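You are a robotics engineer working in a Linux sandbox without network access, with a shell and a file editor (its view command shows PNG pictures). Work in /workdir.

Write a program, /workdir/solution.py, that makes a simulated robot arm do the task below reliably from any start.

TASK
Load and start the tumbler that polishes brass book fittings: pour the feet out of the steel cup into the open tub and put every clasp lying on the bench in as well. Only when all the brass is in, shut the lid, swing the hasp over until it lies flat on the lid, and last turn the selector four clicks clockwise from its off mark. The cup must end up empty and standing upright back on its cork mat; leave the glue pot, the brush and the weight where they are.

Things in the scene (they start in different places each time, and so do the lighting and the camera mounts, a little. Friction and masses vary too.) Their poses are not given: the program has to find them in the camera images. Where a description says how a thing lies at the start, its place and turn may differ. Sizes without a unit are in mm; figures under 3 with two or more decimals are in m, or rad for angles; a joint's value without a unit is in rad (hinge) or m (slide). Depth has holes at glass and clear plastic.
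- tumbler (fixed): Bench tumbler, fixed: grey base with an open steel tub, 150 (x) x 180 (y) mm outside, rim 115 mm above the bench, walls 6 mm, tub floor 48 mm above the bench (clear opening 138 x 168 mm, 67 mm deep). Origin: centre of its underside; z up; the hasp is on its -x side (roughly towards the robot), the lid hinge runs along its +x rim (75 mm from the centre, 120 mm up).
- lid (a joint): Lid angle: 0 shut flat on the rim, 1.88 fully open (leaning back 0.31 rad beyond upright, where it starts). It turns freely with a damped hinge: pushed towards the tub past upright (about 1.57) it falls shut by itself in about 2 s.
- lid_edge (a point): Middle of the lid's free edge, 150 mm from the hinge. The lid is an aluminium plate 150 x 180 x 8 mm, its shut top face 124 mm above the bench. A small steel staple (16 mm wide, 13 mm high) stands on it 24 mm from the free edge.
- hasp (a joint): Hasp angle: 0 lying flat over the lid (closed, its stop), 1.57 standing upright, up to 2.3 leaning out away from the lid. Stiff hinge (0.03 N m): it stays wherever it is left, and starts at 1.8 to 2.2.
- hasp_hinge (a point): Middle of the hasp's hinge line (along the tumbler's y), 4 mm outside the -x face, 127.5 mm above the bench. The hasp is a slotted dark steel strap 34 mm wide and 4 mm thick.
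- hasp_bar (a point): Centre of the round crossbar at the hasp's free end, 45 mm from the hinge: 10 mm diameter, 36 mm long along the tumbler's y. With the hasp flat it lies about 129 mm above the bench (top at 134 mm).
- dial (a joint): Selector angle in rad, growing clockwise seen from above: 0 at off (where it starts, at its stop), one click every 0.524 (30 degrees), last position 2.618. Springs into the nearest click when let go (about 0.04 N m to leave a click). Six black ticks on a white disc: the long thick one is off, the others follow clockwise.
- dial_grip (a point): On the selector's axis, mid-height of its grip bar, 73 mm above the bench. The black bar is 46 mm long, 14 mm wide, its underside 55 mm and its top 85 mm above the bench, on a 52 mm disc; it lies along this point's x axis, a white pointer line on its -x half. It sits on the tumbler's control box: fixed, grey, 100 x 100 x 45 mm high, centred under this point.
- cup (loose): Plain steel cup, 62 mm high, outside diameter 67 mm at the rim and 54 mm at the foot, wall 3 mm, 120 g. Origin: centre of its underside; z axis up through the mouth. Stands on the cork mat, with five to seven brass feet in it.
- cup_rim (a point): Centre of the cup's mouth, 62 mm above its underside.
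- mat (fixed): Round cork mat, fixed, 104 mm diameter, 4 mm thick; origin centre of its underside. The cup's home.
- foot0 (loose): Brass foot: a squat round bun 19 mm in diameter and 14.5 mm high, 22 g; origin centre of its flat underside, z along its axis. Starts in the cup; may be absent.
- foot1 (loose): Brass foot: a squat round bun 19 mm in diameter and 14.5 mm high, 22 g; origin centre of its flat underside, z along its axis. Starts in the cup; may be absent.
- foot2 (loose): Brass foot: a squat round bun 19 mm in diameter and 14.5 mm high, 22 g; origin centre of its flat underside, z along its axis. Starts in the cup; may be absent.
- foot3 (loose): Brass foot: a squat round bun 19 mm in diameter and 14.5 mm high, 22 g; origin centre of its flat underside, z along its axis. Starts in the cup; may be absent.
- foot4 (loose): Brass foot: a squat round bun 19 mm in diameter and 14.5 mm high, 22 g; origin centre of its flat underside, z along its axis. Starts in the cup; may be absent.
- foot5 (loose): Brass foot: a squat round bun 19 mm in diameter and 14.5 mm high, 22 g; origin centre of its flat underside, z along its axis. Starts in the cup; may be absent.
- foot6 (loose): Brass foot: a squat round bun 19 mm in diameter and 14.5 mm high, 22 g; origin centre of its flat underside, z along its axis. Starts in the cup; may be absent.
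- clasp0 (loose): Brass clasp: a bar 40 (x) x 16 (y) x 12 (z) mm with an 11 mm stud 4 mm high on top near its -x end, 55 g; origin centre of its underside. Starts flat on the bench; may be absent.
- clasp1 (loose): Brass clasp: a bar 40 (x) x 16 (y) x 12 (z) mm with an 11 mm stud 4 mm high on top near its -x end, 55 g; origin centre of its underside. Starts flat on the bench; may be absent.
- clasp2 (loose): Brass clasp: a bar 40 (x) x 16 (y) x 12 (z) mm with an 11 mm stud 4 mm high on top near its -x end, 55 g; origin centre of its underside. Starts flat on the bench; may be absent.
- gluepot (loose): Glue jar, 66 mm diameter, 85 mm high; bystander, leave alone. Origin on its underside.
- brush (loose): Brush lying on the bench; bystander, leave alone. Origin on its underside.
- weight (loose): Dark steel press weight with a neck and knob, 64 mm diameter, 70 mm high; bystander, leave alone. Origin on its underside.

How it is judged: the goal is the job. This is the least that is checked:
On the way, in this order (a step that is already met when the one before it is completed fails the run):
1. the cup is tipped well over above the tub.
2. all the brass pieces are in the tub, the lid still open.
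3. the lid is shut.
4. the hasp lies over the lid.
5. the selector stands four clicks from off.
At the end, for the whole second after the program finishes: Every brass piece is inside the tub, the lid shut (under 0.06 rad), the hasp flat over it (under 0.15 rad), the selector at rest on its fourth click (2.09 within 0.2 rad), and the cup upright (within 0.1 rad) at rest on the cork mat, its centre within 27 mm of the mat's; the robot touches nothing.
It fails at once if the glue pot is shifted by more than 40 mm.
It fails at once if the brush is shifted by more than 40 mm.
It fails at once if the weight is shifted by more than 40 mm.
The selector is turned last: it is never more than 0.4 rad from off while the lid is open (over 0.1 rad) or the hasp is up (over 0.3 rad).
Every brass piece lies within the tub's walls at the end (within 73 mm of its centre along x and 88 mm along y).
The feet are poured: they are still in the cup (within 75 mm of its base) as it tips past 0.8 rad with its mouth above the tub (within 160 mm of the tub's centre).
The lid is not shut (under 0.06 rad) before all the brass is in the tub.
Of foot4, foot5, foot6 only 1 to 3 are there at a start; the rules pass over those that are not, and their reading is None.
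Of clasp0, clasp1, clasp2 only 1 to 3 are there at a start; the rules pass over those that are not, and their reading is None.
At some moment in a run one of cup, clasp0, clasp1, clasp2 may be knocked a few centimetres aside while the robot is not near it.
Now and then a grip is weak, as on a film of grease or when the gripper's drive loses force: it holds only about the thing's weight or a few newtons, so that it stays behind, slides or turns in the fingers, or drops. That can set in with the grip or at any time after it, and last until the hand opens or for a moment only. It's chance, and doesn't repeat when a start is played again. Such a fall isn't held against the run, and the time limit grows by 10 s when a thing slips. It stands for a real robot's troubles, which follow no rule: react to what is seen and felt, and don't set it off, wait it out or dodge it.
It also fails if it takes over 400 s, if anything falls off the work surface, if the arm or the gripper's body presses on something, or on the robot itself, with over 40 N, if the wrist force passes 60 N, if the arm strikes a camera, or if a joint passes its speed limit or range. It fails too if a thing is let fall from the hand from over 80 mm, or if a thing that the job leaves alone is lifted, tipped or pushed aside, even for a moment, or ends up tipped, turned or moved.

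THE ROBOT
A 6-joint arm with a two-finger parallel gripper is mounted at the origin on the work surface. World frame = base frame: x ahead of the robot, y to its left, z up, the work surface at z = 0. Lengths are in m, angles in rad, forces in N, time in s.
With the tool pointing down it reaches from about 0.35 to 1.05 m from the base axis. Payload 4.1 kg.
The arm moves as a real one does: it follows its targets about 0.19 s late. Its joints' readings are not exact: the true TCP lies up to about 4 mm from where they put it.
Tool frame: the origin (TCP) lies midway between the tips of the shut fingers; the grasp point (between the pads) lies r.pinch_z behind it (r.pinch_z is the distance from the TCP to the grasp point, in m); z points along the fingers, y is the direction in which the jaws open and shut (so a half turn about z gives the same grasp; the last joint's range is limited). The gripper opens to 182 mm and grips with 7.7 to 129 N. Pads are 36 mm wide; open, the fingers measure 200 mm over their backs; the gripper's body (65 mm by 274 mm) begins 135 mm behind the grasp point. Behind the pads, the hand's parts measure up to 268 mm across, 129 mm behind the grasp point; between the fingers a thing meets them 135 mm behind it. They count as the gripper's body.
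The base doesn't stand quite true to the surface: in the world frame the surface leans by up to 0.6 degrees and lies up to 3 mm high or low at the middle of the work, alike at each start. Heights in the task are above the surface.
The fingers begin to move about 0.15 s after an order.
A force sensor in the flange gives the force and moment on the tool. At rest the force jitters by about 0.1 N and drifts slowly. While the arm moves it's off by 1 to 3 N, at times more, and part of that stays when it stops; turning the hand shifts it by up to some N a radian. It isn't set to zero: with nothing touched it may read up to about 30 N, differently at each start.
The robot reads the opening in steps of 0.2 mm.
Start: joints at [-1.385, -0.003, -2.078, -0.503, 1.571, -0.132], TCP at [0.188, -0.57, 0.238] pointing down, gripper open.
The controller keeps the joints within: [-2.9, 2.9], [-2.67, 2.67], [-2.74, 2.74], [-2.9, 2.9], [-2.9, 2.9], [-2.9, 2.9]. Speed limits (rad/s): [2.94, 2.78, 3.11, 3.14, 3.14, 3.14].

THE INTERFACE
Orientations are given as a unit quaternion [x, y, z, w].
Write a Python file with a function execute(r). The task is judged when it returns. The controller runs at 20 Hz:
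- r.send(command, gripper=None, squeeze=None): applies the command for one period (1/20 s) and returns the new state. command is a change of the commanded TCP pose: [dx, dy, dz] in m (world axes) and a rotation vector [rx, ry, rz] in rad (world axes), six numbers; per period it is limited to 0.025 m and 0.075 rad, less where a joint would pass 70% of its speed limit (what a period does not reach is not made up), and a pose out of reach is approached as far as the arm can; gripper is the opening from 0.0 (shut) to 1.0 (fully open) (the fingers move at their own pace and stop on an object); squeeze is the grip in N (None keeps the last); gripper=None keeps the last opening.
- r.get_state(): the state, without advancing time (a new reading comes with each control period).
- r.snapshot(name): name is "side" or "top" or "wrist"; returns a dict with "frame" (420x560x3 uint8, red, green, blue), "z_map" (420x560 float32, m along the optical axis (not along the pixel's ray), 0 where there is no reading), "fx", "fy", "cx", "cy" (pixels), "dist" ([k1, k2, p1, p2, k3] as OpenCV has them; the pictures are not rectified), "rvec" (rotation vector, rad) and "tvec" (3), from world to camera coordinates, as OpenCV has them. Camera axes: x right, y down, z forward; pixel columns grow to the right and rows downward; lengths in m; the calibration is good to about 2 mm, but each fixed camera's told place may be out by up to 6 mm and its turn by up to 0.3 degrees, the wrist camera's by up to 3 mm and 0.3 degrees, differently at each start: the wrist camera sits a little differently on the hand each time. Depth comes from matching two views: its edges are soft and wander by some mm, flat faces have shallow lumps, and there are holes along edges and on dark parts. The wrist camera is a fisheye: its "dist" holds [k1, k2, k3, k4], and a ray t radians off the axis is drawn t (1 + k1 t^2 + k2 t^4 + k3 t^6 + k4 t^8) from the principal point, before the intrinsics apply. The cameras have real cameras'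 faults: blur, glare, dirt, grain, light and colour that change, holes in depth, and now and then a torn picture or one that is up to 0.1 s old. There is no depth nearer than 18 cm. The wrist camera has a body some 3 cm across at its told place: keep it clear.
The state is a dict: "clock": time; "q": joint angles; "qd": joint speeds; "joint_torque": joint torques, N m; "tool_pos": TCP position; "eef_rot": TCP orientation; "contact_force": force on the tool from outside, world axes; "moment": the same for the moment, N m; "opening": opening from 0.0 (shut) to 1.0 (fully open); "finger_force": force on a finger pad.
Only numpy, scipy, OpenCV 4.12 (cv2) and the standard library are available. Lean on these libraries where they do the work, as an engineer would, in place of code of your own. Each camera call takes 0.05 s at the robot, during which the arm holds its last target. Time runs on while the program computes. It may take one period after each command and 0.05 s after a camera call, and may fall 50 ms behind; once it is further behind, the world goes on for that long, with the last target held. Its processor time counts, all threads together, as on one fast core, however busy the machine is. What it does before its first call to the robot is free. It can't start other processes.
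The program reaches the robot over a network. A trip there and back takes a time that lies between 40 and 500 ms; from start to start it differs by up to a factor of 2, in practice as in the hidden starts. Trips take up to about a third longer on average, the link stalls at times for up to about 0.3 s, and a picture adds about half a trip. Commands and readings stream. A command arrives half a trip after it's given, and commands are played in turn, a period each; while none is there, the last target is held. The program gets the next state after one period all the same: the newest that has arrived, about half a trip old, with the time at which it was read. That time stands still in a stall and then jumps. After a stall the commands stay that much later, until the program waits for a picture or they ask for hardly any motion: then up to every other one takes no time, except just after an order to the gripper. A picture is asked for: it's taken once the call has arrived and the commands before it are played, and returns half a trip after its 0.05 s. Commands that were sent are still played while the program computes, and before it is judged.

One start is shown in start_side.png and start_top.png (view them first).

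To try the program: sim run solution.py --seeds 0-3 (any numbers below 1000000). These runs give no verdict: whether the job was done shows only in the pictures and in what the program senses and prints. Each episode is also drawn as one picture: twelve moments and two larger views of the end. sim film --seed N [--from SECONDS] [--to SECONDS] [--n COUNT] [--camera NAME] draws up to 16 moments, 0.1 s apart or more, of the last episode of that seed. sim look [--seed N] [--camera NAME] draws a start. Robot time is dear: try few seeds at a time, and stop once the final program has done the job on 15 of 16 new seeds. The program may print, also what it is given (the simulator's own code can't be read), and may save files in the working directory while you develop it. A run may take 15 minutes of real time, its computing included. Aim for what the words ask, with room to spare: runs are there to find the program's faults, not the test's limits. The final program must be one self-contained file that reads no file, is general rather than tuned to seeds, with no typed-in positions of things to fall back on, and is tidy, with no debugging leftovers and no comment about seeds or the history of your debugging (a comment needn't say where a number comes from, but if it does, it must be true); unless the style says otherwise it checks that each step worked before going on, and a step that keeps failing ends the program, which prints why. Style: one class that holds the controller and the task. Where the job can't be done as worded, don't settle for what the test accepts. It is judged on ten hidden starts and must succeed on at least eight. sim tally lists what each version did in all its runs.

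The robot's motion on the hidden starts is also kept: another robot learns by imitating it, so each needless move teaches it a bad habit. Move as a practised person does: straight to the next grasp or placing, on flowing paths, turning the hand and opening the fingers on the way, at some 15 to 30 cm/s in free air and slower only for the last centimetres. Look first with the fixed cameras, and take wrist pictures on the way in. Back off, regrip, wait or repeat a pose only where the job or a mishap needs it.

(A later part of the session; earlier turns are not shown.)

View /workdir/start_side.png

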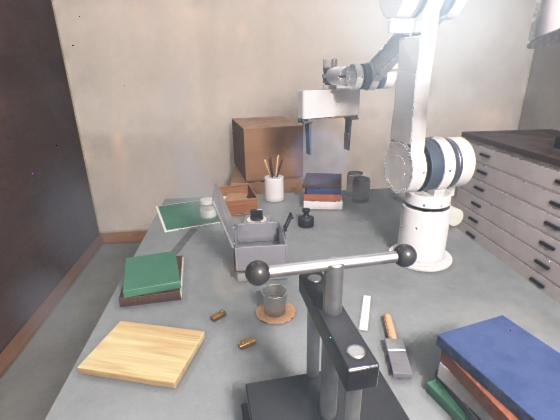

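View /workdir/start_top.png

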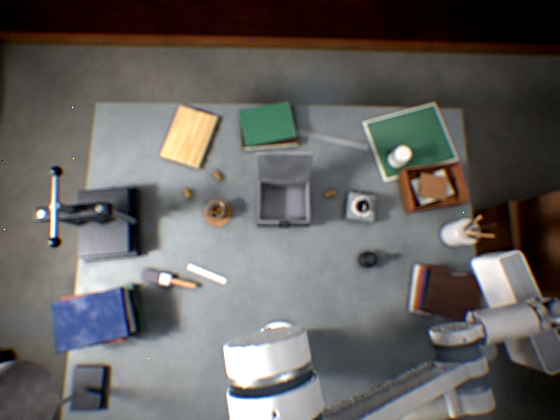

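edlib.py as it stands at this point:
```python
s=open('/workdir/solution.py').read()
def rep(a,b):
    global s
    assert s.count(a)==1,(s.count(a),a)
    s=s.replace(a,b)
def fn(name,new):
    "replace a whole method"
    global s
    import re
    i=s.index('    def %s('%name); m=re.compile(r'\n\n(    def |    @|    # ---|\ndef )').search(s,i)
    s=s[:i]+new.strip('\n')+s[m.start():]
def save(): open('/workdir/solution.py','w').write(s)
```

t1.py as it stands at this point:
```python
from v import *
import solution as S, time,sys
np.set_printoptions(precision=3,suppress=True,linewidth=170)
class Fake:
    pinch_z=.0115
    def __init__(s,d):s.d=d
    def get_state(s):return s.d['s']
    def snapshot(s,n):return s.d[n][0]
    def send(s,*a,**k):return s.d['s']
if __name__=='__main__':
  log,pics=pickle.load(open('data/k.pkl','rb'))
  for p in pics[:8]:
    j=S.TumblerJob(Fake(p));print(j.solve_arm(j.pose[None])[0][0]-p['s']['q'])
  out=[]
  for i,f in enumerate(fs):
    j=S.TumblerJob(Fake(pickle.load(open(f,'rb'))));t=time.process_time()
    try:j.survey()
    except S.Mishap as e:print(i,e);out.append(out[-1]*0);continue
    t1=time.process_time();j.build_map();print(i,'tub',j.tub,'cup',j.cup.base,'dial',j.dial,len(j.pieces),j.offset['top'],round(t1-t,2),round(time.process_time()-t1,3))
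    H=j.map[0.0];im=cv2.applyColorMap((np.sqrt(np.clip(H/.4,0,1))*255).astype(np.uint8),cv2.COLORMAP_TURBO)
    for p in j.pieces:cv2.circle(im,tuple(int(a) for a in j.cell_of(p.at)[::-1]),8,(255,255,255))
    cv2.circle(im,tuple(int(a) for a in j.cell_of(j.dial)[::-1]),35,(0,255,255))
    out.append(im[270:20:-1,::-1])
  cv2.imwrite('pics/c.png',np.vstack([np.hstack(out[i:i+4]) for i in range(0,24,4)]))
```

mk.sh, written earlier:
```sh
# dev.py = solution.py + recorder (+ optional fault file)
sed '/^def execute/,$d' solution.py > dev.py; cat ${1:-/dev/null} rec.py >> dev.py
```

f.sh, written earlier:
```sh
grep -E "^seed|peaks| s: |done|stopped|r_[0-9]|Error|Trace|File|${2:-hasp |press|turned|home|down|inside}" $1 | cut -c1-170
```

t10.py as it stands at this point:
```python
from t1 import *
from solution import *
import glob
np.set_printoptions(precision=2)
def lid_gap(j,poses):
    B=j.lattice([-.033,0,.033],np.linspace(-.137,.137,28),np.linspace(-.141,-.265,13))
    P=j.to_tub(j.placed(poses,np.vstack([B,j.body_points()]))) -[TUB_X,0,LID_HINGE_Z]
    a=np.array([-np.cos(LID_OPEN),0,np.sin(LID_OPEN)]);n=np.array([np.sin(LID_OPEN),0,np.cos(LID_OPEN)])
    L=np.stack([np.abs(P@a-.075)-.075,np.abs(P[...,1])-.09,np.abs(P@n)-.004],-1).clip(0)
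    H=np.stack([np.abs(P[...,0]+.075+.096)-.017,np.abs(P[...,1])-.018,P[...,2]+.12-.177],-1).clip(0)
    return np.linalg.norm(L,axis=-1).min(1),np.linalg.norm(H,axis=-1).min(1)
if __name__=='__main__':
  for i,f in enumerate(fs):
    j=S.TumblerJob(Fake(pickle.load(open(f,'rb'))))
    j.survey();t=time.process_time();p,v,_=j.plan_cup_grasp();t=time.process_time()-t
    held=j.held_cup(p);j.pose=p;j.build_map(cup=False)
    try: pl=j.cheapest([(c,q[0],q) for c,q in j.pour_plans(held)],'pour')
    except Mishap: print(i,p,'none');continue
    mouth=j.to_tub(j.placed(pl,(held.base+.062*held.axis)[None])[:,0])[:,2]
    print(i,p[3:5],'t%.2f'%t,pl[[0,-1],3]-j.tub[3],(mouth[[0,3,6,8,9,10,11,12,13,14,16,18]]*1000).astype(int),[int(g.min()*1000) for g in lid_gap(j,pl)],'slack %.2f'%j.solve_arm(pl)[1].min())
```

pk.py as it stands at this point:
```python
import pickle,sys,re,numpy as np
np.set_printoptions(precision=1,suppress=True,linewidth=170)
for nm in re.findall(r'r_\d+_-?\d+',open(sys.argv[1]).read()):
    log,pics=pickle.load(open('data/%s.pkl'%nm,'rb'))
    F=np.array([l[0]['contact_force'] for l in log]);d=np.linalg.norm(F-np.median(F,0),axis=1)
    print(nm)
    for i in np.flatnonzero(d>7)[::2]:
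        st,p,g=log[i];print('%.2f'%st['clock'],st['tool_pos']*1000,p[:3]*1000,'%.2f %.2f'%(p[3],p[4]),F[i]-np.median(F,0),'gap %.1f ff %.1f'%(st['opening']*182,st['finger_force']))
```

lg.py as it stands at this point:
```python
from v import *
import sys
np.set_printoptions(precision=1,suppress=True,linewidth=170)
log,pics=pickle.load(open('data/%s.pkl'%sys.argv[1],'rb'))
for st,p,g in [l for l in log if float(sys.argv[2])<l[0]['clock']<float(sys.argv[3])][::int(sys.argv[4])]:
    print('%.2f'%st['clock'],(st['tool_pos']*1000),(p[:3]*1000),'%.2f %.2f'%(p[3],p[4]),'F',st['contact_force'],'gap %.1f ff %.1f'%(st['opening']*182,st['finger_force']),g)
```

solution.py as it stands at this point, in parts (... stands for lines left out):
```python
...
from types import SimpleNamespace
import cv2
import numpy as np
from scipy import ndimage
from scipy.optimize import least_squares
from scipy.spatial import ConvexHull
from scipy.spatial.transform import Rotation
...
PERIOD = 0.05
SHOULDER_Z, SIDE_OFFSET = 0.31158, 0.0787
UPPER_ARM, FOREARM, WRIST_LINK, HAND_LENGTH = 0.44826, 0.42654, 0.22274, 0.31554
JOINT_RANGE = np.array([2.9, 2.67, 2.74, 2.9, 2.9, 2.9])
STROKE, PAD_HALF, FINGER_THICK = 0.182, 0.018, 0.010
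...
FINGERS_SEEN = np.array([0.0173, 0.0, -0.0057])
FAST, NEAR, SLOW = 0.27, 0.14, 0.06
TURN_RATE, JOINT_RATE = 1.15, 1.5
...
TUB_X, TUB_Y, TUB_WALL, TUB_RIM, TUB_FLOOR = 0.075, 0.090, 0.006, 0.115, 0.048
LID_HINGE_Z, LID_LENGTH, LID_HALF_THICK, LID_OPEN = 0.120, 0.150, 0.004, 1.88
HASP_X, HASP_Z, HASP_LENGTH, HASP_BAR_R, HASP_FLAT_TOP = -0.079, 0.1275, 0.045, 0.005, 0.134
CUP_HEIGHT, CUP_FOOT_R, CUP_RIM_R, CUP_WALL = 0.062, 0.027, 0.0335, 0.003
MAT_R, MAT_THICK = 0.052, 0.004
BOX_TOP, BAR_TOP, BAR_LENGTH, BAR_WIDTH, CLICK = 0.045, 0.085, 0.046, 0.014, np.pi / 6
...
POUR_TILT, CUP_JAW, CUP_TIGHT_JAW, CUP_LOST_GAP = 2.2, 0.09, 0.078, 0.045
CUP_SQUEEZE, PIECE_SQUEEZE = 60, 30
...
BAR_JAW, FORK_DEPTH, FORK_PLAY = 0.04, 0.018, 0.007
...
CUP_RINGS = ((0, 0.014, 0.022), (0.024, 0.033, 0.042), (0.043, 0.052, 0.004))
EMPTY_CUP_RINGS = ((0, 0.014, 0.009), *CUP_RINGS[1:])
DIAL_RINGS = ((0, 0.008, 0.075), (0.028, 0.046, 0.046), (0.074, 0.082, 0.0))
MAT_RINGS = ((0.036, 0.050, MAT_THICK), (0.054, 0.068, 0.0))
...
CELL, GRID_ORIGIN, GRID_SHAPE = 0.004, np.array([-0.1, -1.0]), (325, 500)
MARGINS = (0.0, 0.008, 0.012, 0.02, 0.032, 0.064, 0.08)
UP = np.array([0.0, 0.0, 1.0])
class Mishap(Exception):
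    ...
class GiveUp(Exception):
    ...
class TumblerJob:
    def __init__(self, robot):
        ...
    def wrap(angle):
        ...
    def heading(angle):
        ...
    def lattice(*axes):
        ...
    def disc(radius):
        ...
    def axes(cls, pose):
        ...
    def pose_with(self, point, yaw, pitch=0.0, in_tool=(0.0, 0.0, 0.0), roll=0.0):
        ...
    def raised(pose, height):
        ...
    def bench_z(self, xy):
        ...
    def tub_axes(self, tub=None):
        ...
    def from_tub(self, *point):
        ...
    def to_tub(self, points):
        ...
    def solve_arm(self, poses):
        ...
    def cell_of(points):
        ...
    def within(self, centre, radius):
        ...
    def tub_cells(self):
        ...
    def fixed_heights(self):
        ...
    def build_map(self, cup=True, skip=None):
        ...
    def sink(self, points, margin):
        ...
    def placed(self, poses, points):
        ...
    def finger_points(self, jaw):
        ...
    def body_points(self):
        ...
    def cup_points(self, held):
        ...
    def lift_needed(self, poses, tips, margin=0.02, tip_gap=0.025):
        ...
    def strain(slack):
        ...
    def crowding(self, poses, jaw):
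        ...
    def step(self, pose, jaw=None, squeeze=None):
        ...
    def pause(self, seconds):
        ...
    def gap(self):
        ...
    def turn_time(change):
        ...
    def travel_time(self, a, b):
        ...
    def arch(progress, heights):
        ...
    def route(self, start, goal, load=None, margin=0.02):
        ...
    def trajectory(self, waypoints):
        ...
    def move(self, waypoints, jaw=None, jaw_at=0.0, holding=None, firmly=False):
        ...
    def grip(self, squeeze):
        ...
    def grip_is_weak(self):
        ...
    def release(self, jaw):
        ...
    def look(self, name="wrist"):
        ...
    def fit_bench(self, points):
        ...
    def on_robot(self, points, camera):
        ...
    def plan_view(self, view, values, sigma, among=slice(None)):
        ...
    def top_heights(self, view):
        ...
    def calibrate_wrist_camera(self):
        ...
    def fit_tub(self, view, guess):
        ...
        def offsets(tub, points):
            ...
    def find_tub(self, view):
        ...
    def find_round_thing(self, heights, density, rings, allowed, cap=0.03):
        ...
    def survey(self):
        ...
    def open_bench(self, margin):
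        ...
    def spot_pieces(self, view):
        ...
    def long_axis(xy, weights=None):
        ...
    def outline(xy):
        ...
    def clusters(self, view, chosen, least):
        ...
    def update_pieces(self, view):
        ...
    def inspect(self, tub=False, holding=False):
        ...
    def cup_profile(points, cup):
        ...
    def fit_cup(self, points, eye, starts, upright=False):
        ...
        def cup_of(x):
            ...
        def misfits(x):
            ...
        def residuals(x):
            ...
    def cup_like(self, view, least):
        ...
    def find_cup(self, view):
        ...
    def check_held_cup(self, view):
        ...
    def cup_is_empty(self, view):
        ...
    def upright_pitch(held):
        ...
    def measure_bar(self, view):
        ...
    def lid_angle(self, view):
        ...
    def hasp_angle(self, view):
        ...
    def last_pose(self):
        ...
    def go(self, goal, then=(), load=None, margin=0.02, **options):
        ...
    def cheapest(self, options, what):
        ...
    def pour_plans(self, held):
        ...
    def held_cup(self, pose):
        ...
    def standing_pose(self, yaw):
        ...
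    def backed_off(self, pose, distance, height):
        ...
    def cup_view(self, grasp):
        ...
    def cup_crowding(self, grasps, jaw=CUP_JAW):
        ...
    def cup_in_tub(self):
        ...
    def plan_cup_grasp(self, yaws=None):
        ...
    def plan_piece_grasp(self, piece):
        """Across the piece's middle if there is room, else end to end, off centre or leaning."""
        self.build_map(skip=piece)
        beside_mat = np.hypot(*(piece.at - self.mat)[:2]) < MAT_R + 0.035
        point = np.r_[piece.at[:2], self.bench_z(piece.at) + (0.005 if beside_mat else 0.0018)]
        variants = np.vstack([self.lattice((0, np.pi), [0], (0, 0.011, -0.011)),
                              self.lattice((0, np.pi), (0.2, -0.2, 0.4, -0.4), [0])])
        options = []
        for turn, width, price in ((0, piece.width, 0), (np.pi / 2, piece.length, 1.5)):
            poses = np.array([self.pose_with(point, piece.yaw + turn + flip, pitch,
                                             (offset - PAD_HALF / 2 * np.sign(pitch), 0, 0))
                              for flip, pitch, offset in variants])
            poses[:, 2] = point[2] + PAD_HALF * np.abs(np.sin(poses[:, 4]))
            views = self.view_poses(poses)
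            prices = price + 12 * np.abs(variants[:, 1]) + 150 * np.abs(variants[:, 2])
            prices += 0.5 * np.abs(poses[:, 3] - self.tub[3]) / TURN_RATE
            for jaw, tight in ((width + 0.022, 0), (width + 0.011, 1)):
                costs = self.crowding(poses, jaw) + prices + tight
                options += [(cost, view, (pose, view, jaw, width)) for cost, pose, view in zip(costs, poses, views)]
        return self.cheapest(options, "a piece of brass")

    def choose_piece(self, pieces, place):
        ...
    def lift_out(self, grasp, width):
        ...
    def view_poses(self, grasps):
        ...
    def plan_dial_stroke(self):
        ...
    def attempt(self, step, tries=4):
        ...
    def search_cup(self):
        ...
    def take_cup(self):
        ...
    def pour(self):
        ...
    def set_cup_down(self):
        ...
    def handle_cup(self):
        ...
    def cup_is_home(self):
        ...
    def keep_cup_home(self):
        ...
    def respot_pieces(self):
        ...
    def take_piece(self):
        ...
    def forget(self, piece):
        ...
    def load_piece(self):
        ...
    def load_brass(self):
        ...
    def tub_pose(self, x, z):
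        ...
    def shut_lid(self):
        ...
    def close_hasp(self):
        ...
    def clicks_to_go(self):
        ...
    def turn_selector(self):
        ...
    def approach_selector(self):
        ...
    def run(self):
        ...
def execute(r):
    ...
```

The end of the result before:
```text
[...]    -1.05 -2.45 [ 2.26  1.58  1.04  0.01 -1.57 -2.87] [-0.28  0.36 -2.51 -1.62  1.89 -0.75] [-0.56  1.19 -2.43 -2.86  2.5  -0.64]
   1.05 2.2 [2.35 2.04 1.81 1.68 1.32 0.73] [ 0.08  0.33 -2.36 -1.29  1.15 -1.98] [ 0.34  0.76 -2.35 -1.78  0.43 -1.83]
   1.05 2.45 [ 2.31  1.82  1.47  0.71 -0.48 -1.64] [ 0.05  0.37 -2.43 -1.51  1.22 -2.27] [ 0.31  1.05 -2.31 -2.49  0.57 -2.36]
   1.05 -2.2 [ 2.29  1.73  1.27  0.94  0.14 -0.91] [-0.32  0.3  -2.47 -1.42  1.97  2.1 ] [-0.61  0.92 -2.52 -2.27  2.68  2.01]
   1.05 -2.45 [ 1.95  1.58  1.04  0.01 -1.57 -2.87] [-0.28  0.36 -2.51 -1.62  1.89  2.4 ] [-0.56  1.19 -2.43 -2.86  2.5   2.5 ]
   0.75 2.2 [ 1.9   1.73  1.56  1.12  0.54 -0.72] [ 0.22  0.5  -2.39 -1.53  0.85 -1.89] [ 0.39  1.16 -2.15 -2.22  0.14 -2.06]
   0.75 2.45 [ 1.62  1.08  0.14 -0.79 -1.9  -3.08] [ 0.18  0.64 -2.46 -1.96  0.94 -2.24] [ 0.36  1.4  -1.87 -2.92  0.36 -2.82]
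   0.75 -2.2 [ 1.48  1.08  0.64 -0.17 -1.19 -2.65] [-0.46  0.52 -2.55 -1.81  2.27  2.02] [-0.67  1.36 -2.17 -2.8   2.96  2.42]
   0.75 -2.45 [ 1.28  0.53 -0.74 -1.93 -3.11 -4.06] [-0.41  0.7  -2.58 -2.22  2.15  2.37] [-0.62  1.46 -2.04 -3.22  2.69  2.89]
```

```bash
cd /workdir && cat > e.py <<'EOF'
from edlib import *
fn('pour_plans','''
    def pour_plans(self, held):
        """(cost, poses) for tipping the held cup along the tub, to either side, as low as is free.

        The hand leans away from the open lid while its wide body passes it. That lets
        the cup's lip dip below the rim before the feet slide, so that their fall is short.
        """
        middle, upright = held.base + CUP_HEIGHT / 2 * held.axis, self.upright_pitch(held)
        tips = np.vstack([self.cup_points(held), self.finger_points(2 * CUP_RIM_R)])
        tilts = np.linspace(0, POUR_TILT, 19)
        advances = np.interp(tilts, [0, 1.1, POUR_TILT], [-0.085, -0.012, 0.004])
        heights = np.interp(tilts, [0.4, 1.3, POUR_TILT], [0.16, 0.118, 0.144])
        leans = np.interp(np.abs(abs(upright) - tilts), [0.55, 1.0], [0.3, 0.0])
        plans = []
        for turn in (1.25, 1.45, 1.65, 1.85, -1.25, -1.45, -1.65, -1.85):
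            towards = self.tub[3] + turn
            yaw = towards + np.pi * (upright < 0)
            poses = np.array([self.pose_with(self.from_tub(-0.004, 0, height) + advance * self.heading(towards), yaw,
                                             upright - np.sign(upright) * tilt, middle, lean * np.sin(self.tub[3] - yaw))
                              for tilt, advance, height, lean in zip(tilts, advances, heights, leans)])
            lift = self.lift_needed(poses, tips, 0.012, 0.012).clip(0)
            lift = (lift - 0.05 * np.abs(tilts - tilts[:, None])).max(1)
            poses[:, 2] += lift
            strain, extra_fall = self.strain(self.solve_arm(poses)[1]).max(), lift[tilts > 1.4].max()
            if np.isfinite(strain):
                plans.append((strain + 15 * lift.max() + 100 * extra_fall + 1e4 * extra_fall ** 2, poses))
        return plans
''')
save()
EOF
python3 e.py; OMP_NUM_THREADS=1 python3 t10.py
```

```text
0 [ 0.26 -1.05] t0.12 [-1.29 -1.29] [196 188 169 165 162 159 158 159 159 158 145 134] [26, 62] slack 0.54
1 [-1.05 -1.05] t0.17 [-1.29 -1.29] [200 188 170 165 162 159 159 159 160 158 146 134] [26, 62] slack 0.31
2 [ 0.79 -1.05] t0.20 [1.49 1.49] [191 188 170 165 162 159 159 154 154 148 154 142] [15, 64] slack 0.46
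3 [ 0.79 -1.05] t0.20 [1.29 1.29] [201 188 170 165 162 159 159 159 160 158 151 139] [26, 62] slack 0.89
4 [-1.05 -1.05] t0.18 [-1.29 -1.29] [200 188 170 165 162 159 159 159 160 158 146 134] [26, 62] slack 0.87
5 [-0.26 -1.05] t0.18 [-1.49 -1.49] [191 188 170 166 163 160 159 160 154 148 154 142] [15, 66] slack 0.61
6 [-1.31 -0.9 ] t0.19 [-1.49 -1.49] [190 188 174 169 167 164 164 158 152 156 156 144] [16, 66] slack 0.72
7 [-0.52 -1.05] t0.19 [-1.29 -1.29] [202 188 170 165 162 159 159 159 160 158 146 134] [26, 62] slack 0.61
8 [-0.52 -1.05] t0.19 [-1.29 -1.29] [200 188 170 165 162 159 159 159 160 158 146 134] [26, 62] slack 0.35
9 [-2.09 -1.05] t0.19 [-1.49 -1.49] [191 188 170 165 163 160 159 160 160 154 154 143] [15, 66] slack 0.86
10 [-2.09  1.05] t0.18 [-1.65 -1.65] [191 188 170 165 162 159 159 159 154 148 153 142] [15, 66] slack 0.30
11 [-2.36  1.05] t0.20 [-1.85 -1.85] [214 193 170 165 162 159 158 159 159 157 145 133] [26, 62] slack 0.48
12 [-2.09  1.05] t0.19 [-1.85 -1.85] [200 188 170 165 162 159 159 159 159 157 145 134] [26, 62] slack 0.70
13 [ 0.52 -1.05] t0.19 [-1.29 -1.29] [200 188 170 165 162 159 159 159 160 158 146 134] [26, 62] slack 0.85
14 [-1.57 -0.9 ] t0.19 [-1.49 -1.49] [190 188 175 170 167 164 164 158 152 156 156 144] [16, 66] slack 0.95
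15 [-0.79 -1.05] t0.20 [-1.49 -1.49] [191 188 170 165 163 160 159 160 154 148 154 143] [15, 66] slack 0.80
16 [ 0.   -1.05] t0.18 [-1.49 -1.49] [191 188 170 165 162 159 159 159 154 148 154 143] [15, 66] slack 0.92
17 [ 1.05 -1.05] t0.19 [1.49 1.49] [191 189 170 165 163 160 159 159 154 148 153 141] [14, 66] slack 0.96
18 [-1.31 -0.9 ] t0.20 [1.49 1.49] [190 190 174 169 167 163 164 158 152 155 155 143] [15, 66] slack 0.62
19 [-2.09 -1.05] t0.20 [-1.49 -1.49] [191 188 170 165 163 159 159 159 154 148 154 143] [15, 66] slack 0.36
20 [ 0.52 -1.05] t0.18 [1.49 1.49] [191 188 170 165 162 159 159 159 160 154 153 141] [14, 66] slack 0.99
21 [ 1.05 -1.05] t0.21 [1.49 1.49] [191 188 170 165 162 159 159 159 160 154 153 142] [15, 66] slack 0.60
22 [ 0.   -1.05] t0.19 [1.29 1.29] [197 188 170 165 162 159 159 159 159 158 145 134] [26, 62] slack 0.50
23 [-0.79 -1.05] t0.19 [-1.49 -1.49] [191 188 170 165 162 159 159 154 154 148 155 143] [15, 64] slack 0.73
```

```bash
cd /workdir && cat > t12.py <<'EOF'
from t10 import *
def gaps(j,poses,held):
    "exact distance of hand+cup to tub walls / lid / hasp"
    F=j.lattice(np.linspace(-.018,.018,5),[-.042,-.032,.032,.042],np.linspace(0,-.135,18))
    P=j.to_tub(j.placed(poses,np.vstack([F,j.cup_points(held)])))
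    box=lambda c,h:np.linalg.norm((np.abs(P-c)-h).clip(0),axis=-1).min(1)
    w=np.min([box([s*.072,0,.06],[.003,.09,.055]) for s in(1,-1)]+[box([0,s*.087,.06],[.075,.003,.055]) for s in(1,-1)],0)
    h=np.minimum(box([-.096,0,.15],[.017,.018,.027]),box([-.079,0,.12],[.004,.018,.012]))
    l,hb=lid_gap(j,poses)
    return w,np.minimum(h,hb),l
if __name__=='__main__':
 j=S.TumblerJob(Fake(pickle.load(open(fs[0],'rb'))));j.survey();j.clutter*=0;j.pieces=[];j.build_map(cup=False)
 held=j.held_cup(j.pose_with(j.cup.base+.031*UP,0.,1.05,(0,0,-j.r.pinch_z)))
 middle, upright = held.base + CUP_HEIGHT / 2 * held.axis, j.upright_pitch(held)
 for turn in (1.25,1.45,1.65,1.85):
  print(turn)
  for tilt in (1.1,1.3,1.5,1.7,1.95):
    yaw=j.tub[3]+turn;row=[]
    for mouth in (.125,.135):
      o=j.lattice(np.arange(0,.41,.05),np.arange(-.016,.02,.004))
      poses=np.array([j.pose_with(j.from_tub(x,-.005,mouth-.031*np.cos(tilt)),yaw,upright-tilt,middle,-r) for r,x in o])
      g=np.array(gaps(j,poses,held));k=g.min(0).argmax();row+=[mouth,o[k]*[1,1000],(g[:,k]*1000).astype(int)]
    print('  ',tilt,*row)
EOF
OMP_NUM_THREADS=1 python3 t12.py
```

```text
1.25
   1.1 0.125 [0.3 4. ] [18 16 15] 0.135 [0.3 4. ] [19 19 22]
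   1.3 0.125 [0.35 0.  ] [22 15 15] 0.135 [0.35 4.  ] [20 21 20]
   1.5 0.125 [ 0.4 -4. ] [20 13 15] 0.135 [0.4 0. ] [26 19 15]
   1.7 0.125 [  0.4 -12. ] [15 12 10] 0.135 [  0.4 -12. ] [18 12 13]
   1.95 0.125 [  0.4 -16. ] [14 12 14] 0.135 [  0.4 -12. ] [20 16 14]
1.45
   1.1 0.125 [0.3 4. ] [19 16 18] 0.135 [0.3 4. ] [20 19 24]
   1.3 0.125 [0.3 0. ] [23 16 16] 0.135 [0.35 4.  ] [22 19 26]
   1.5 0.125 [0.4 8. ] [16 19 19] 0.135 [0.4 8. ] [21 22 23]
   1.7 0.125 [0.35 0.  ] [24 18 19] 0.135 [0.4 8. ] [23 25 24]
   1.95 0.125 [0.4 4. ] [23 23 26] 0.135 [0.4 8. ] [26 29 26]
1.65
   1.1 0.125 [0.3 4. ] [20 16 22] 0.135 [0.25 4.  ] [21 22 20]
   1.3 0.125 [0.3 8. ] [17 20 22] 0.135 [0.3 8. ] [20 22 26]
   1.5 0.125 [0.3 8. ] [18 21 23] 0.135 [0.3 8. ] [22 23 27]
   1.7 0.125 [0.3 8. ] [19 22 24] 0.135 [0.3 8. ] [23 25 27]
   1.95 0.125 [0.25 4.  ] [23 24 25] 0.135 [0.25 4.  ] [28 26 27]
1.85
   1.1 0.125 [0.3 4. ] [18 14 21] 0.135 [0.25 4.  ] [19 20 19]
   1.3 0.125 [0.25 8.  ] [15 18 20] 0.135 [0.2 4. ] [22 21 22]
   1.5 0.125 [0.2 8. ] [18 20 18] 0.135 [0.2 8. ] [23 22 24]
   1.7 0.125 [0.2 8. ] [21 20 24] 0.135 [0.2 8. ] [25 22 28]
   1.95 0.125 [0.1 4. ] [25 25 30] 0.135 [0.1 4. ] [28 25 31]
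```

```bash
cd /workdir && cat > e.py <<'EOF'
from edlib import *
rep("np.interp(tilts, [0.4, 1.3, POUR_TILT], [0.16, 0.118, 0.144])","np.interp(tilts, [0.4, 1.2, 1.9], [0.165, 0.127, 0.144])")
rep("np.interp(np.abs(abs(upright) - tilts), [0.55, 1.0], [0.3, 0.0])","np.interp(tilts - abs(upright), [-1.05, -0.4, 0.6, 1.15], [0.0, 0.3, 0.3, 0.0])")
rep('''            poses = np.array([self.pose_with(self.from_tub(-0.004, 0, height) + advance * self.heading(towards), yaw,
                                             upright - np.sign(upright) * tilt, middle, lean * np.sin(self.tub[3] - yaw))
                              for tilt, advance, height, lean in zip(tilts, advances, heights, leans)])
''','''            poses = np.array([self.pose_with(self.from_tub(0.02 * lean, 0, height) + advance * self.heading(towards),
                                             yaw, upright - np.sign(upright) * tilt, middle, lean * away)
                              for tilt, advance, height, lean in zip(tilts, advances, heights, leans)])
''')
rep('''            yaw = towards + np.pi * (upright < 0)
''','''            yaw, away = towards + np.pi * (upright < 0), -np.sign(turn * upright)
''')
rep("np.vstack([self.cup_points(held), self.finger_points(2 * CUP_RIM_R)])\n        tilts","np.vstack([self.cup_points(held), self.finger_points(CUP_FOOT_R + CUP_RIM_R)])\n        tilts")
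save()
EOF
python3 e.py; sed -i 's/\[int(g.min()\*1000) for g in lid_gap(j,pl)\]/[int(g.min()*1000) for g in __import__("t12").gaps(j,pl,held)]/' t10.py; OMP_NUM_THREADS=1 python3 t10.py
```

```text
0 [ 0.26 -1.05] t0.13 [-1.29 -1.29] [199 193 175 154 145 137 136 136 135 134 132 125] [20, 14, 29] slack 0.59
1 [-1.05 -1.05] t0.17 [-1.29 -1.29] [208 193 172 154 145 137 136 136 135 134 132 125] [19, 14, 27] slack 0.39
2 [ 0.   -1.05] t0.19 [-1.49 -1.49] [196 193 171 154 145 137 136 136 135 134 132 125] [18, 21, 14] slack 0.56
3 [ 0.79 -1.05] t0.20 [1.29 1.29] [200 199 171 154 145 137 136 136 135 134 132 125] [19, 14, 26] slack 0.93
4 [-1.05 -1.05] t0.18 [-1.29 -1.29] [205 197 171 154 145 137 136 136 135 134 132 125] [20, 14, 26] slack 0.92
5 [-0.26 -1.05] t0.18 [-1.29 -1.29] [200 193 175 154 145 137 136 136 135 134 132 125] [18, 14, 30] slack 0.76
6 [-1.31 -0.9 ] t0.18 [-1.29 -1.29] [210 203 171 154 144 137 137 140 135 134 132 125] [20, 14, 37] slack 1.03
7 [-0.52 -1.05] t0.19 [-1.29 -1.29] [210 197 172 154 145 137 136 136 135 134 132 125] [20, 14, 27] slack 0.67
8 [-0.52 -1.05] t0.19 [-1.29 -1.29] [206 197 171 154 145 137 136 136 135 134 132 125] [20, 14, 26] slack 0.43
9 [-2.09 -1.05] t0.19 [-1.29 -1.29] [203 193 171 154 145 137 136 136 135 134 132 125] [19, 14, 26] slack 0.42
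10 [-2.09  1.05] t0.18 [-1.65 -1.65] [196 193 171 154 145 137 136 136 135 134 132 125] [18, 21, 14] slack 0.35
11 [-2.36  1.05] t0.19 [-1.85 -1.85] [213 195 171 154 145 137 136 136 135 134 132 125] [21, 14, 26] slack 0.49
12 [-2.09  1.05] t0.19 [-1.85 -1.85] [200 197 174 154 145 137 136 136 135 134 132 125] [18, 14, 28] slack 0.78
13 [ 0.79 -1.05] t0.20 [-1.29 -1.29] [208 198 174 154 145 137 136 136 135 134 132 125] [19, 14, 29] slack 0.90
14 [-1.57 -0.9 ] t0.19 [-1.49 -1.49] [195 193 171 154 144 137 136 135 138 144 132 125] [17, 20, 14] slack 1.03
15 [-0.79 -1.05] t0.19 [-1.49 -1.49] [196 193 171 154 145 137 136 136 135 134 132 125] [18, 21, 14] slack 0.87
16 [ 0.   -1.05] t0.18 [-1.49 -1.49] [196 193 171 154 145 137 136 136 135 134 132 125] [18, 21, 14] slack 0.92
17 [ 1.05 -1.05] t0.19 [1.29 1.29] [199 193 171 154 145 137 136 136 135 134 132 125] [18, 14, 26] slack 0.67
18 [-1.31 -0.9 ] t0.19 [-1.49 -1.49] [195 193 171 154 144 137 136 135 138 144 132 125] [17, 20, 14] slack 0.92
19 [-2.09 -1.05] t0.19 [1.29 1.29] [205 195 173 154 145 137 136 136 135 134 132 125] [19, 14, 27] slack 0.83
20 [ 0.52 -1.05] t0.17 [1.29 1.29] [207 193 171 154 145 137 136 136 135 134 132 125] [18, 14, 26] slack 0.61
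21 [ 0.79 -1.05] t0.19 [-1.29 -1.29] [206 197 171 154 145 137 136 136 135 134 132 125] [18, 14, 26] slack 0.88
22 [ 0.   -1.05] t0.19 [1.29 1.29] [206 197 171 154 145 137 136 136 135 134 132 125] [19, 14, 26] slack 0.59
23 [-0.79 -1.05] t0.19 [1.49 1.49] [196 193 171 154 145 137 136 136 135 134 132 125] [18, 21, 14] slack 0.83
```

```bash
cd /workdir && sh mk.sh && sim run dev.py --seeds 214 > o.txt 2>&1; sh f.sh o.txt; sim tally | tail -1; cat > rc.py <<'EOF'
from t12 import *
import re
for nm in re.findall(r'r_\d+_-?\d+',open(sys.argv[1]).read()):
    log,pics=pickle.load(open('data/%s.pkl'%nm,'rb'))
    j=S.TumblerJob(Fake({'s':pics[0][2]}));j.tub=[p for p in pics if p[3]['lid_open']][-1][3]['tub']
    held=None
    for k,(st,p,g) in enumerate(log):
        if st['finger_force']>40 and .055<st['opening']*.182<.07:
            A=R.from_quat(st['eef_rot']).as_matrix()
            if held is None:
                ax=UP@A;held=SimpleNamespace(axis=ax,base=np.array([0,0,-.0115])-.031*ax);rows=[]
            j.placed=lambda poses,pts:(st['tool_pos']+pts@A.T)[None]
            rows.append([st['clock'],np.arccos((A@held.axis)[2].clip(-1,1)),j.to_tub(st['tool_pos']+A@(held.base+.062*held.axis))[2]*1000,*[x[0]*1000 for x in gaps(j,None,held)]])
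        elif held is not None:break
    rows=np.array(rows);print(nm,'min wall/hasp/lid',rows[:,3:].min(0),'at tilt',rows[rows[:,3:].argmin(0),1])
    if len(sys.argv)>2:print(rows[rows[:,1]>.3][::2])
EOF
python3 rc.py o.txt v
```

```text
seed 214: ran (28.95 s, 0.94 s of it while the program computed)
  peaks (forces smoothed over 0.04 s; joint_speed as a share of its limit): {'wrist_N': 7.32, 'joint_speed': 0.48}
    27.4 s: load_piece: there is no free way to any of the brass
    27.4 s: load_piece: there is no free way to any of the brass
    27.4 s: load_piece: there is no free way to any of the brass
    27.4 s: load_piece: there is no free way to any of the brass
    27.4 s: load_piece: there is no free way to any of the brass
    stopped: load_piece failed 5 times, last because there is no free way to any of the brass
    r_502_-90
seed 214 drawn, picture: /workdir/pics/film_93_214.png
The program as it stands hasn't run.
r_502_-90 min wall/hasp/lid [15.1   7.76 13.48] at tilt [0.51 1.63 0.01]
[[ 12.76   0.3  192.85  16.15  68.    38.67]
 [ 12.86   0.39 191.02  15.57  64.44  36.28]
 [ 12.94   0.45 188.74  15.14  62.03  37.12]
 [ 13.06   0.54 184.68  15.34  57.29  31.17]
 [ 13.15   0.61 181.84  15.75  55.21  31.77]
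 [ 13.27   0.71 176.86  16.03  52.75  31.53]
 [ 13.36   0.79 172.4   16.96  50.96  29.94]
 [ 13.44   0.87 166.32  17.63  46.13  32.29]
 [ 13.53   0.94 159.62  19.27  39.78  33.39]
 [ 13.65   1.06 150.35  22.11  31.11  34.81]
 [ 13.77   1.17 143.12  22.47  25.72  35.06]
 [ 13.86   1.25 139.07  22.96  22.4   36.17]
 [ 13.95   1.34 136.84  24.26  19.93  37.39]
 [ 14.04   1.43 135.32  25.75  17.19  39.15]
 [ 14.16   1.53 131.22  25.85  10.19  41.82]
 [ 14.27   1.63 130.87  25.04   7.76  42.77]
 [ 14.36   1.71 129.37  24.38   9.05  39.77]
 [ 14.47   1.79 126.2   22.73  10.34  34.78]
 [ 14.55   1.85 124.95  22.24  12.48  32.57]
 [ 14.57   1.87 124.9   22.31  12.86  32.36]
 [ 14.76   1.99 123.86  22.74  17.69  33.38]
 [ 14.86   2.04 122.99  22.79  19.64  35.37]
 [ 14.97   2.08 123.35  23.85  20.89  37.6 ]
 [ 15.05   2.11 121.2   21.51  18.69  37.91]
 [ 15.15   2.15 121.16  22.02  19.28  39.59]
 [ 15.26   2.18 123.25  24.61  22.03  41.25]
 [ 15.37   2.19 124.44  25.77  23.22  42.09]
 [ 15.82   2.2  126.12  28.28  25.78  49.88]
 [ 15.92   2.2  126.26  28.5   26.05  50.39]
 [ 16.02   2.2  126.35  28.65  26.22  50.59]
 [ 16.12   2.2  126.34  28.64  26.22  50.6 ]
 [ 16.22   2.19 129.23  26.89  31.54  52.87]
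 [ 16.32   2.18 130.81  25.2   34.54  55.34]
 [ 16.41   2.15 129.55  25.9   32.61  56.88]
 [ 16.52   2.11 130.57  25.96  32.84  56.27]
 [ 16.6    2.07 132.78  26.35  33.3   54.71]
 [ 16.7    2.01 135.65  27.03  32.64  51.94]
 [ 16.81   1.95 136.83  27.18  30.94  48.16]
 [ 16.92   1.88 137.16  27.    28.41  44.41]
 [ 17.01   1.81 136.8   26.68  26.25  42.06]
 [ 17.1    1.74 135.84  26.28  22.99  40.8 ]
 [ 17.21   1.64 133.01  25.45  19.06  40.06]
 [ 17.3    1.56 131.16  24.63  17.16  38.93]
 [ 17.4    1.47 134.66  23.7   18.89  38.75]
 [ 17.52   1.36 136.88  21.27  22.05  37.13]
 [ 17.59   1.29 138.05  20.97  23.43  35.98]
 [ 17.7    1.19 139.03  20.76  22.71  32.12]
 [ 17.81   1.08 142.84  21.18  23.77  28.73]
 [ 17.92   0.99 151.66  23.67  28.51  29.81]
 [ 18.01   0.93 162.36  27.75  32.11  33.8 ]
 [ 18.08   0.89 172.77  32.5   34.1   39.87]
 [ 18.21   0.83 188.77  43.82  34.13  49.14]
 [ 18.31   0.78 197.13  49.49  31.18  51.79]
 [ 18.41   0.74 202.01  39.96  33.63  50.59]
 [ 18.52   0.69 206.39  27.28  39.11  48.67]
 [ 18.6    0.65 207.78  28.14  48.91  44.82]
 [ 18.69   0.6  206.57  33.78  63.    37.63]
 [ 18.8    0.55 203.52  45.35  77.02  42.98]
 [ 18.83   0.53 202.47  49.59  75.36  48.62]
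 [ 19.01   0.45 196.87  83.16  67.48  40.59]
 [ 19.1    0.41 193.89 100.42  69.03  28.5 ]
 [ 19.21   0.37 189.74 115.32  74.64  23.01]
 [ 19.31   0.33 183.26 128.83  83.65  24.9 ]]
```

```bash
cd /workdir && sim tally | tail -3; cat > e.py <<'EOF'
from edlib import *
rep("[0.0, 0.3, 0.3, 0.0])","[0, 1, 1, 0])")
rep("self.from_tub(0.02 * lean, 0, height)","self.from_tub(0.006 * lean, 0, height)")
rep('''            yaw, away = towards + np.pi * (upright < 0), -np.sign(turn * upright)
''','''            yaw = towards + np.pi * (upright < 0)
            away = -np.sign(turn * upright) * np.interp(abs(turn), [1.45, 1.85], [0.34, 0.2])
''')
save()
EOF
python3 e.py; OMP_NUM_THREADS=1 python3 t10.py; cat > t13.py <<'EOF'
from t1 import *
from solution import *
log,pics=pickle.load(open('data/r_502_-90.pkl','rb'))
j=S.TumblerJob(Fake({'s':pics[0][2],'top':[pics[0][1]],'side':[pics[1][1]]}));j.survey()
print(j.tub,len(j.pieces))
for n,p,st,d in pics[-2:]:
    j.r.d['wrist']=[p];j.r.d['s']=st;j.state=st;j.pose=d['pose'];j.rotation=R.from_quat(st['eef_rot']);j.tub=d['tub'];j.inspect()
    print(j.pose,j.tub,[(j.to_tub(q.at),q.yaw-j.tub[3],q.length,q.width) for q in j.pieces])
pc=j.pieces[0];j.build_map(skip=pc)
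for turn,w in((0,.016),(np.pi/2,.04)):
 for flip in (0,np.pi):
  for pitch in (0,.2,-.2,.4,-.4,.6,-.6,.8,-.8):
    P=j.pose_with(np.r_[pc.at[:2],pc.at[2]+.002],pc.yaw+turn+flip,pitch,(-.009*np.sign(pitch),0,0))[None];P[:,2]=pc.at[2]+.002+.018*abs(np.sin(pitch))
    q,s,l=j.solve_arm(P);V=j.view_poses(P)
    print(round(turn,1),round(flip,1),pitch,j.crowding(P,w+.022),'slack',s,'view',j.solve_arm(V)[1],V[0,2].round(3),'body',j.sink(j.placed(P,j.body_points()),0.),'links',j.sink(l,.032)+.032,q[0])
EOF
OMP_NUM_THREADS=1 python3 t13.py
```

```text
version 28, solution.py: 16 runs, on seeds 200-215; peak wrist force 10 N, highest fall 93 mm, largest shift of a thing to be left alone 0 mm
version 29, dev.py: 1 runs, on seeds 214; peak wrist force 7 N, highest fall 36 mm, largest shift of a thing to be left alone 0 mm
The program as it stands hasn't run.
0 [ 0.26 -1.05] t0.11 [-1.29 -1.29] [197 193 179 154 145 137 137 136 135 134 132 125] [18, 21, 18] slack 0.97
1 [-1.05 -1.05] t0.16 [-1.29 -1.29] [208 193 176 154 145 137 137 136 135 134 132 125] [18, 21, 18] slack 0.80
2 [ 0.79 -1.05] t0.17 [1.29 1.29] [207 195 171 155 145 137 137 136 135 134 132 125] [18, 21, 15] slack 0.55
3 [ 0.79 -1.05] t0.17 [1.29 1.29] [200 194 172 154 145 137 137 136 135 134 132 125] [18, 21, 16] slack 1.04
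4 [-1.05 -1.05] t0.16 [-1.29 -1.29] [205 193 172 154 145 137 137 136 135 134 132 125] [18, 21, 16] slack 1.27
5 [-1.31 -0.9 ] t0.16 [-1.29 -1.29] [211 199 171 154 145 137 137 136 135 134 132 125] [20, 20, 19] slack 0.79
6 [-1.31 -0.9 ] t0.17 [-1.29 -1.29] [211 196 173 154 145 137 137 136 135 134 132 125] [20, 20, 19] slack 1.03
7 [-0.52 -1.05] t0.16 [-1.29 -1.29] [210 194 172 154 145 137 137 136 135 134 132 125] [18, 21, 16] slack 1.05
8 [-0.52 -1.05] t0.17 [-1.29 -1.29] [206 193 174 154 145 137 137 136 135 134 132 125] [18, 21, 18] slack 0.82
9 [-2.09 -1.05] t0.17 [-1.29 -1.29] [203 193 172 154 145 137 137 136 135 134 132 125] [18, 21, 16] slack 0.84
10 [-2.09  0.9 ] t0.16 [-1.85 -1.85] [205 201 172 154 145 137 137 136 135 134 132 125] [20, 20, 19] slack 0.46
11 [-2.36  1.05] t0.17 [-1.85 -1.85] [213 193 173 154 145 137 137 136 135 134 132 125] [18, 21, 17] slack 0.87
12 [-2.09  1.05] t0.16 [-1.85 -1.85] [200 193 171 154 145 137 137 136 135 134 132 125] [18, 21, 15] slack 1.13
13 [ 0.79 -1.05] t0.16 [-1.29 -1.29] [208 193 179 154 145 137 137 136 135 134 132 125] [18, 21, 18] slack 1.27
14 [-1.57 -0.9 ] t0.16 [-1.29 -1.29] [204 198 171 154 145 137 137 136 135 134 132 125] [19, 20, 19] slack 0.48
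15 [-0.   -1.05] t0.17 [1.29 1.29] [201 193 173 155 145 137 137 136 135 134 132 125] [18, 21, 17] slack 0.78
16 [ 0.   -1.05] t0.16 [-1.29 -1.29] [200 193 177 154 145 137 137 136 135 134 132 125] [18, 21, 18] slack 0.80
17 [ 1.05 -1.05] t0.16 [1.29 1.29] [199 193 171 154 145 137 137 136 135 134 132 125] [18, 21, 15] slack 0.94
18 [-1.31 -0.9 ] t0.16 [-1.29 -1.29] [206 195 171 154 145 137 137 136 135 134 132 125] [19, 20, 19] slack 0.51
19 [-2.09 -1.05] t0.17 [1.29 1.29] [205 197 175 154 145 137 137 136 135 134 132 125] [18, 21, 18] slack 1.21
20 [ 0.52 -1.05] t0.15 [1.29 1.29] [207 193 176 154 145 137 137 136 135 134 132 125] [18, 21, 18] slack 0.93
21 [ 0.79 -1.05] t0.17 [1.29 1.29] [207 193 174 154 145 137 137 136 135 134 132 125] [18, 21, 18] slack 0.67
22 [ 0.   -1.05] t0.16 [1.29 1.29] [206 193 174 154 145 137 137 136 135 134 132 125] [18, 21, 18] slack 0.71
23 [-0.79 -1.05] t0.16 [-1.29 -1.29] [204 193 176 154 145 137 137 136 135 134 132 125] [18, 21, 18] slack 0.80
[ 0.5   -0.093 -0.002 -0.346] 1
[ 0.504  0.326  0.144 -0.831  0.     0.   ] [ 0.502 -0.09   0.001 -0.325] [(array([ 0.185, -0.034, -0.003]), np.float64(2.8550319038364913), 0.04, 0.016)]
[ 0.656 -0.174  0.088 -0.612 -0.4    0.   ] [ 0.502 -0.09   0.001 -0.325] [(array([ 0.153, -0.048, -0.   ]), np.float64(3.100985119610506), 0.04071536636352539, 0.015365001678466796)]
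0 0 0 [inf] slack [-1.119] view [-1.128] 0.075 body [0.12] links [0.017] [-0.404  0.543 -2.114 -1.086  1.571  3.104]
0 0 0.2 [inf] slack [-1.137] view [-1.148] 0.07 body [0.025] links [-0.031] [-0.401  0.534 -1.95  -0.714  1.564  3.107]
0 0 -0.2 [inf] slack [-1.106] view [-1.112] 0.189 body [0.119] links [0.019] [-0.407  0.609 -2.237 -1.475  1.579  3.101]
0 0 0.4 [inf] slack [-1.16] view [-1.17] 0.062 body [-0.125] links [-0.048] [-0.398  0.602 -1.73  -0.361  1.558  3.112]
0 0 -0.4 [inf] slack [-1.097] view [-1.098] 0.279 body [0.111] links [-0.026] [-0.412  0.751 -2.328 -1.908  1.589  3.099]
0 0 0.6 [inf] slack [-1.184] view [-1.194] 0.052 body [-0.109] links [-0.103] [-0.396  0.718 -1.479 -0.027  1.554  3.117]
0 0 -0.6 [inf] slack [-1.117] view [-1.091] 0.294 body [0.115] links [-0.001] [-0.417  0.961 -2.345 -2.335  1.6    3.099]
0 0 0.8 [inf] slack [-1.209] view [-1.217] 0.041 body [-0.088] links [-0.129] [-0.394  0.875 -1.195  0.301  1.55   3.122]
0 0 -0.8 [inf] slack [-2.345] view [-1.096] 0.296 body [0.034] links [0.053] [-0.423  1.189 -2.286 -2.703  1.612  3.102]
0 3.1 0 [inf] slack [3.029] view [3.75] 0.283 body [0.12] links [0.017] [-0.404  0.543 -2.114 -1.086  1.571 -0.038]
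0 3.1 0.2 [inf] slack [1.749] view [2.742] 0.285 body [0.119] links [0.019] [-0.407  0.609 -2.237 -1.475  1.579 -0.04 ]
0 3.1 -0.2 [inf] slack [3.75] view [3.75] 0.287 body [-0.137] links [-0.031] [-0.401  0.534 -1.95  -0.714  1.564 -0.034]
0 3.1 0.4 [inf] slack [0.308] view [1.661] 0.281 body [0.111] links [-0.026] [-0.412  0.751 -2.328 -1.908  1.589 -0.042]
0 3.1 -0.4 [inf] slack [3.75] view [3.75] 0.286 body [-0.125] links [-0.048] [-0.398  0.602 -1.73  -0.361  1.558 -0.03 ]
0 3.1 0.6 [inf] slack [-1.117] view [0.743] 0.273 body [0.115] links [-0.001] [-0.417  0.961 -2.345 -2.335  1.6   -0.042]
0 3.1 -0.6 [inf] slack [3.749] view [3.749] 0.273 body [-0.109] links [-0.103] [-0.396  0.718 -1.479 -0.027  1.554 -0.025]
0 3.1 0.8 [inf] slack [-2.345] view [-0.774] 0.254 body [0.034] links [0.053] [-0.423  1.189 -2.286 -2.703  1.612 -0.04 ]
0 3.1 -0.8 [11.6] slack [3.749] view [3.749] 0.091 body [-0.088] links [-0.129] [-0.394  0.875 -1.195  0.301  1.55  -0.02 ]
1.6 0 0 [inf] slack [3.029] view [3.75] 0.283 body [0.12] links [0.017] [-0.404  0.543 -2.114 -1.086  1.571  1.533]
1.6 0 0.2 [inf] slack [3.103] view [3.652] 0.287 body [0.126] links [0.019] [-0.322  0.552 -2.097 -1.069  1.371  1.616]
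1.6 0 -0.2 [inf] slack [3.002] view [3.651] 0.287 body [0.119] links [0.019] [-0.486  0.534 -2.12  -1.058  1.769  1.448]
1.6 0 0.4 [inf] slack [3.288] view [3.375] 0.291 body [0.137] links [0.032] [-0.231  0.578 -2.062 -1.013  1.175  1.717]
1.6 0 -0.4 [inf] slack [3.049] view [3.372] 0.29 body [0.111] links [-0.168] [-0.578  0.54  -2.11  -0.991  1.961  1.341]
1.6 0 0.6 [inf] slack [2.921] view [2.967] 0.294 body [0.153] links [0.056] [-0.149  0.616 -2.013 -0.913  0.987  1.831]
1.6 0 -0.6 [inf] slack [2.957] view [2.967] 0.293 body [-0.027] links [-0.203] [-0.661  0.561 -2.081 -0.876  2.142  1.218]
1.6 0 0.8 [inf] slack [2.377] view [2.484] 0.296 body [0.174] links [-0.15] [-0.081  0.663 -1.947 -0.757  0.811  1.969]
1.6 0 -0.8 [inf] slack [2.461] view [2.506] 0.296 body [-0.046] links [-0.175] [-0.731  0.595 -2.028 -0.701  2.305  1.069]
1.6 3.1 0 [inf] slack [3.029] view [3.75] 0.283 body [0.12] links [0.017] [-0.404  0.543 -2.114 -1.086  1.571 -1.609]
1.6 3.1 0.2 [inf] slack [3.002] view [3.654] 0.284 body [0.119] links [0.019] [-0.486  0.534 -2.12  -1.058  1.769 -1.693]
1.6 3.1 -0.2 [inf] slack [3.103] view [3.65] 0.287 body [0.126] links [0.019] [-0.322  0.552 -2.097 -1.069  1.371 -1.526]
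1.6 3.1 0.4 [inf] slack [3.049] view [3.391] 0.281 body [0.111] links [-0.168] [-0.578  0.54  -2.11  -0.991  1.961 -1.8  ]
1.6 3.1 -0.4 [inf] slack [3.288] view [3.362] 0.29 body [0.137] links [0.032] [-0.231  0.578 -2.062 -1.013  1.175 -1.424]
1.6 3.1 0.6 [inf] slack [2.957] view [3.016] 0.273 body [0.009] links [-0.203] [-0.661  0.561 -2.081 -0.876  2.142 -1.923]
1.6 3.1 -0.6 [inf] slack [2.921] view [2.928] 0.294 body [0.153] links [0.056] [-0.149  0.616 -2.013 -0.913  0.987 -1.31 ]
1.6 3.1 0.8 [inf] slack [2.461] view [2.589] 0.263 body [-0.046] links [-0.175] [-0.731  0.595 -2.028 -0.701  2.305 -2.072]
1.6 3.1 -0.8 [inf] slack [2.377] view [2.413] 0.296 body [0.174] links [-0.15] [-0.081  0.663 -1.947 -0.757  0.811 -1.173]
```

```bash
cd /workdir && cat > t14.py <<'EOF'
exec(open('t13.py').read().split("pc=j.pieces[0]")[0])
pc=j.pieces[0];t=time.process_time()
try:
    a=j.plan_piece_grasp(pc);print(a,j.crowding(a[0][None],a[2]),time.process_time()-t, j.lift_out(a[0],a[3]))
except Mishap as e:print(e)
j.pose=j.tub_pose(.06,.295)
for x in (.11,.125,.14,.15,.16,.175,.19):
    row=[]
    for y in (-.11,-.05,.0):
      for yaw in (0,.5,1.,1.57,2.2):
        pc.at=j.from_tub(x,y,0);pc.yaw=j.tub[3]+yaw
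        try:a=j.plan_piece_grasp(pc);row.append('%3.0f'%j.crowding(a[0][None],a[2])[0])
        except Mishap:row.append('  -')
      row.append('|')
    print(x,*row)
EOF
OMP_NUM_THREADS=1 python3 t14.py | tail -8; cat > e.py <<'EOF'
from edlib import *
rep('''        variants = np.vstack([self.lattice((0, np.pi), [0], (0, 0.011, -0.011)),
                              self.lattice((0, np.pi), (0.2, -0.2, 0.4, -0.4), [0])])
''','''        leans_and_offsets = ((0, 0.011), (0.2, 0), (0.4, 0), (0.2, 0.018), (0.35, 0.013), (0.6, 0))
        variants = np.array([(flip, 0, 0) for flip in (0, np.pi)]
                            + [(flip, sign * pitch, sign * offset) for pitch, offset in leans_and_offsets
                               for sign in (1, -1) for flip in (0, np.pi)])
''')
rep("end to end, off centre or leaning.","end to end, off centre, leaning, or both.")
save()
EOF
python3 e.py;OMP_NUM_THREADS=1 python3 t14.py | tail -9
```

```text
there is no free way to a piece of brass
0.11   -   -   -   -   - |   -   -   -   -   - |   -   -   -   -   - |
0.125   -   9   -   -   - |   -   -   -   -   - |   -   -   -   -   - |
0.14   -   2   9   -   9 |   -   -   -   -   - |   -   -   -   -   - |
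0.15   -   0   3   -   3 |   -   -   -   -   - |   -   -   -   -   - |
0.16   9   2   1   9   2 |   9   -   -   9   - |   9   -   -   9   - |
0.175   1   0   1   1   0 |   1   -   9   1  21 |   1   7  21   1  41 |
0.19   1   0   1   0   0 |   1  13   1   1   5 |   1   2   5   1  13 |
[ 0.656 -0.174  0.088 -0.612 -0.4    0.   ] [ 0.502 -0.09   0.001 -0.325] [(array([ 0.153, -0.048, -0.   ]), np.float64(3.100985119610506), 0.04071536636352539, 0.015365001678466796)]
(array([ 0.635, -0.185,  0.009, -0.366, -0.35 ,  0.   ]), array([ 0.627, -0.183,  0.281, -0.366, -0.35 ,  0.   ]), 0.03736500167846679, 0.015365001678466796) [8.9] 0.01718439999999999 [(array([ 0.635, -0.185,  0.021, -0.366, -0.35 ,  0.   ]), 0.14), (array([ 0.645, -0.185,  0.044, -0.366, -0.35 ,  0.   ]), 0.14), (array([ 0.645, -0.185,  0.261, -0.366, -0.35 ,  0.   ]), 0.14)]
0.11  10  21   -  10   - |   -   -   -   -   - |   -   -   -   -   - |
0.125   8   2  31   7   8 |   -   -   -   -   - |   -   -   -   -   - |
0.14   8   0   1   8   1 |   -   -   -   -   - |   -   -   -   -   - |
0.15   4   0   1   4   1 |   9   -   -   9   - |   9   -   -   9   - |
0.16   1   1   1   1   1 |   1   -  51   1  51 |   1  41   -   1   - |
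0.175   1   0   1   1   0 |   1   6   3   1   2 |   1   2   7   1   9 |
0.19   1   0   1   0   0 |   1   0   1   1   0 |   1   2   0   1   0 |
```

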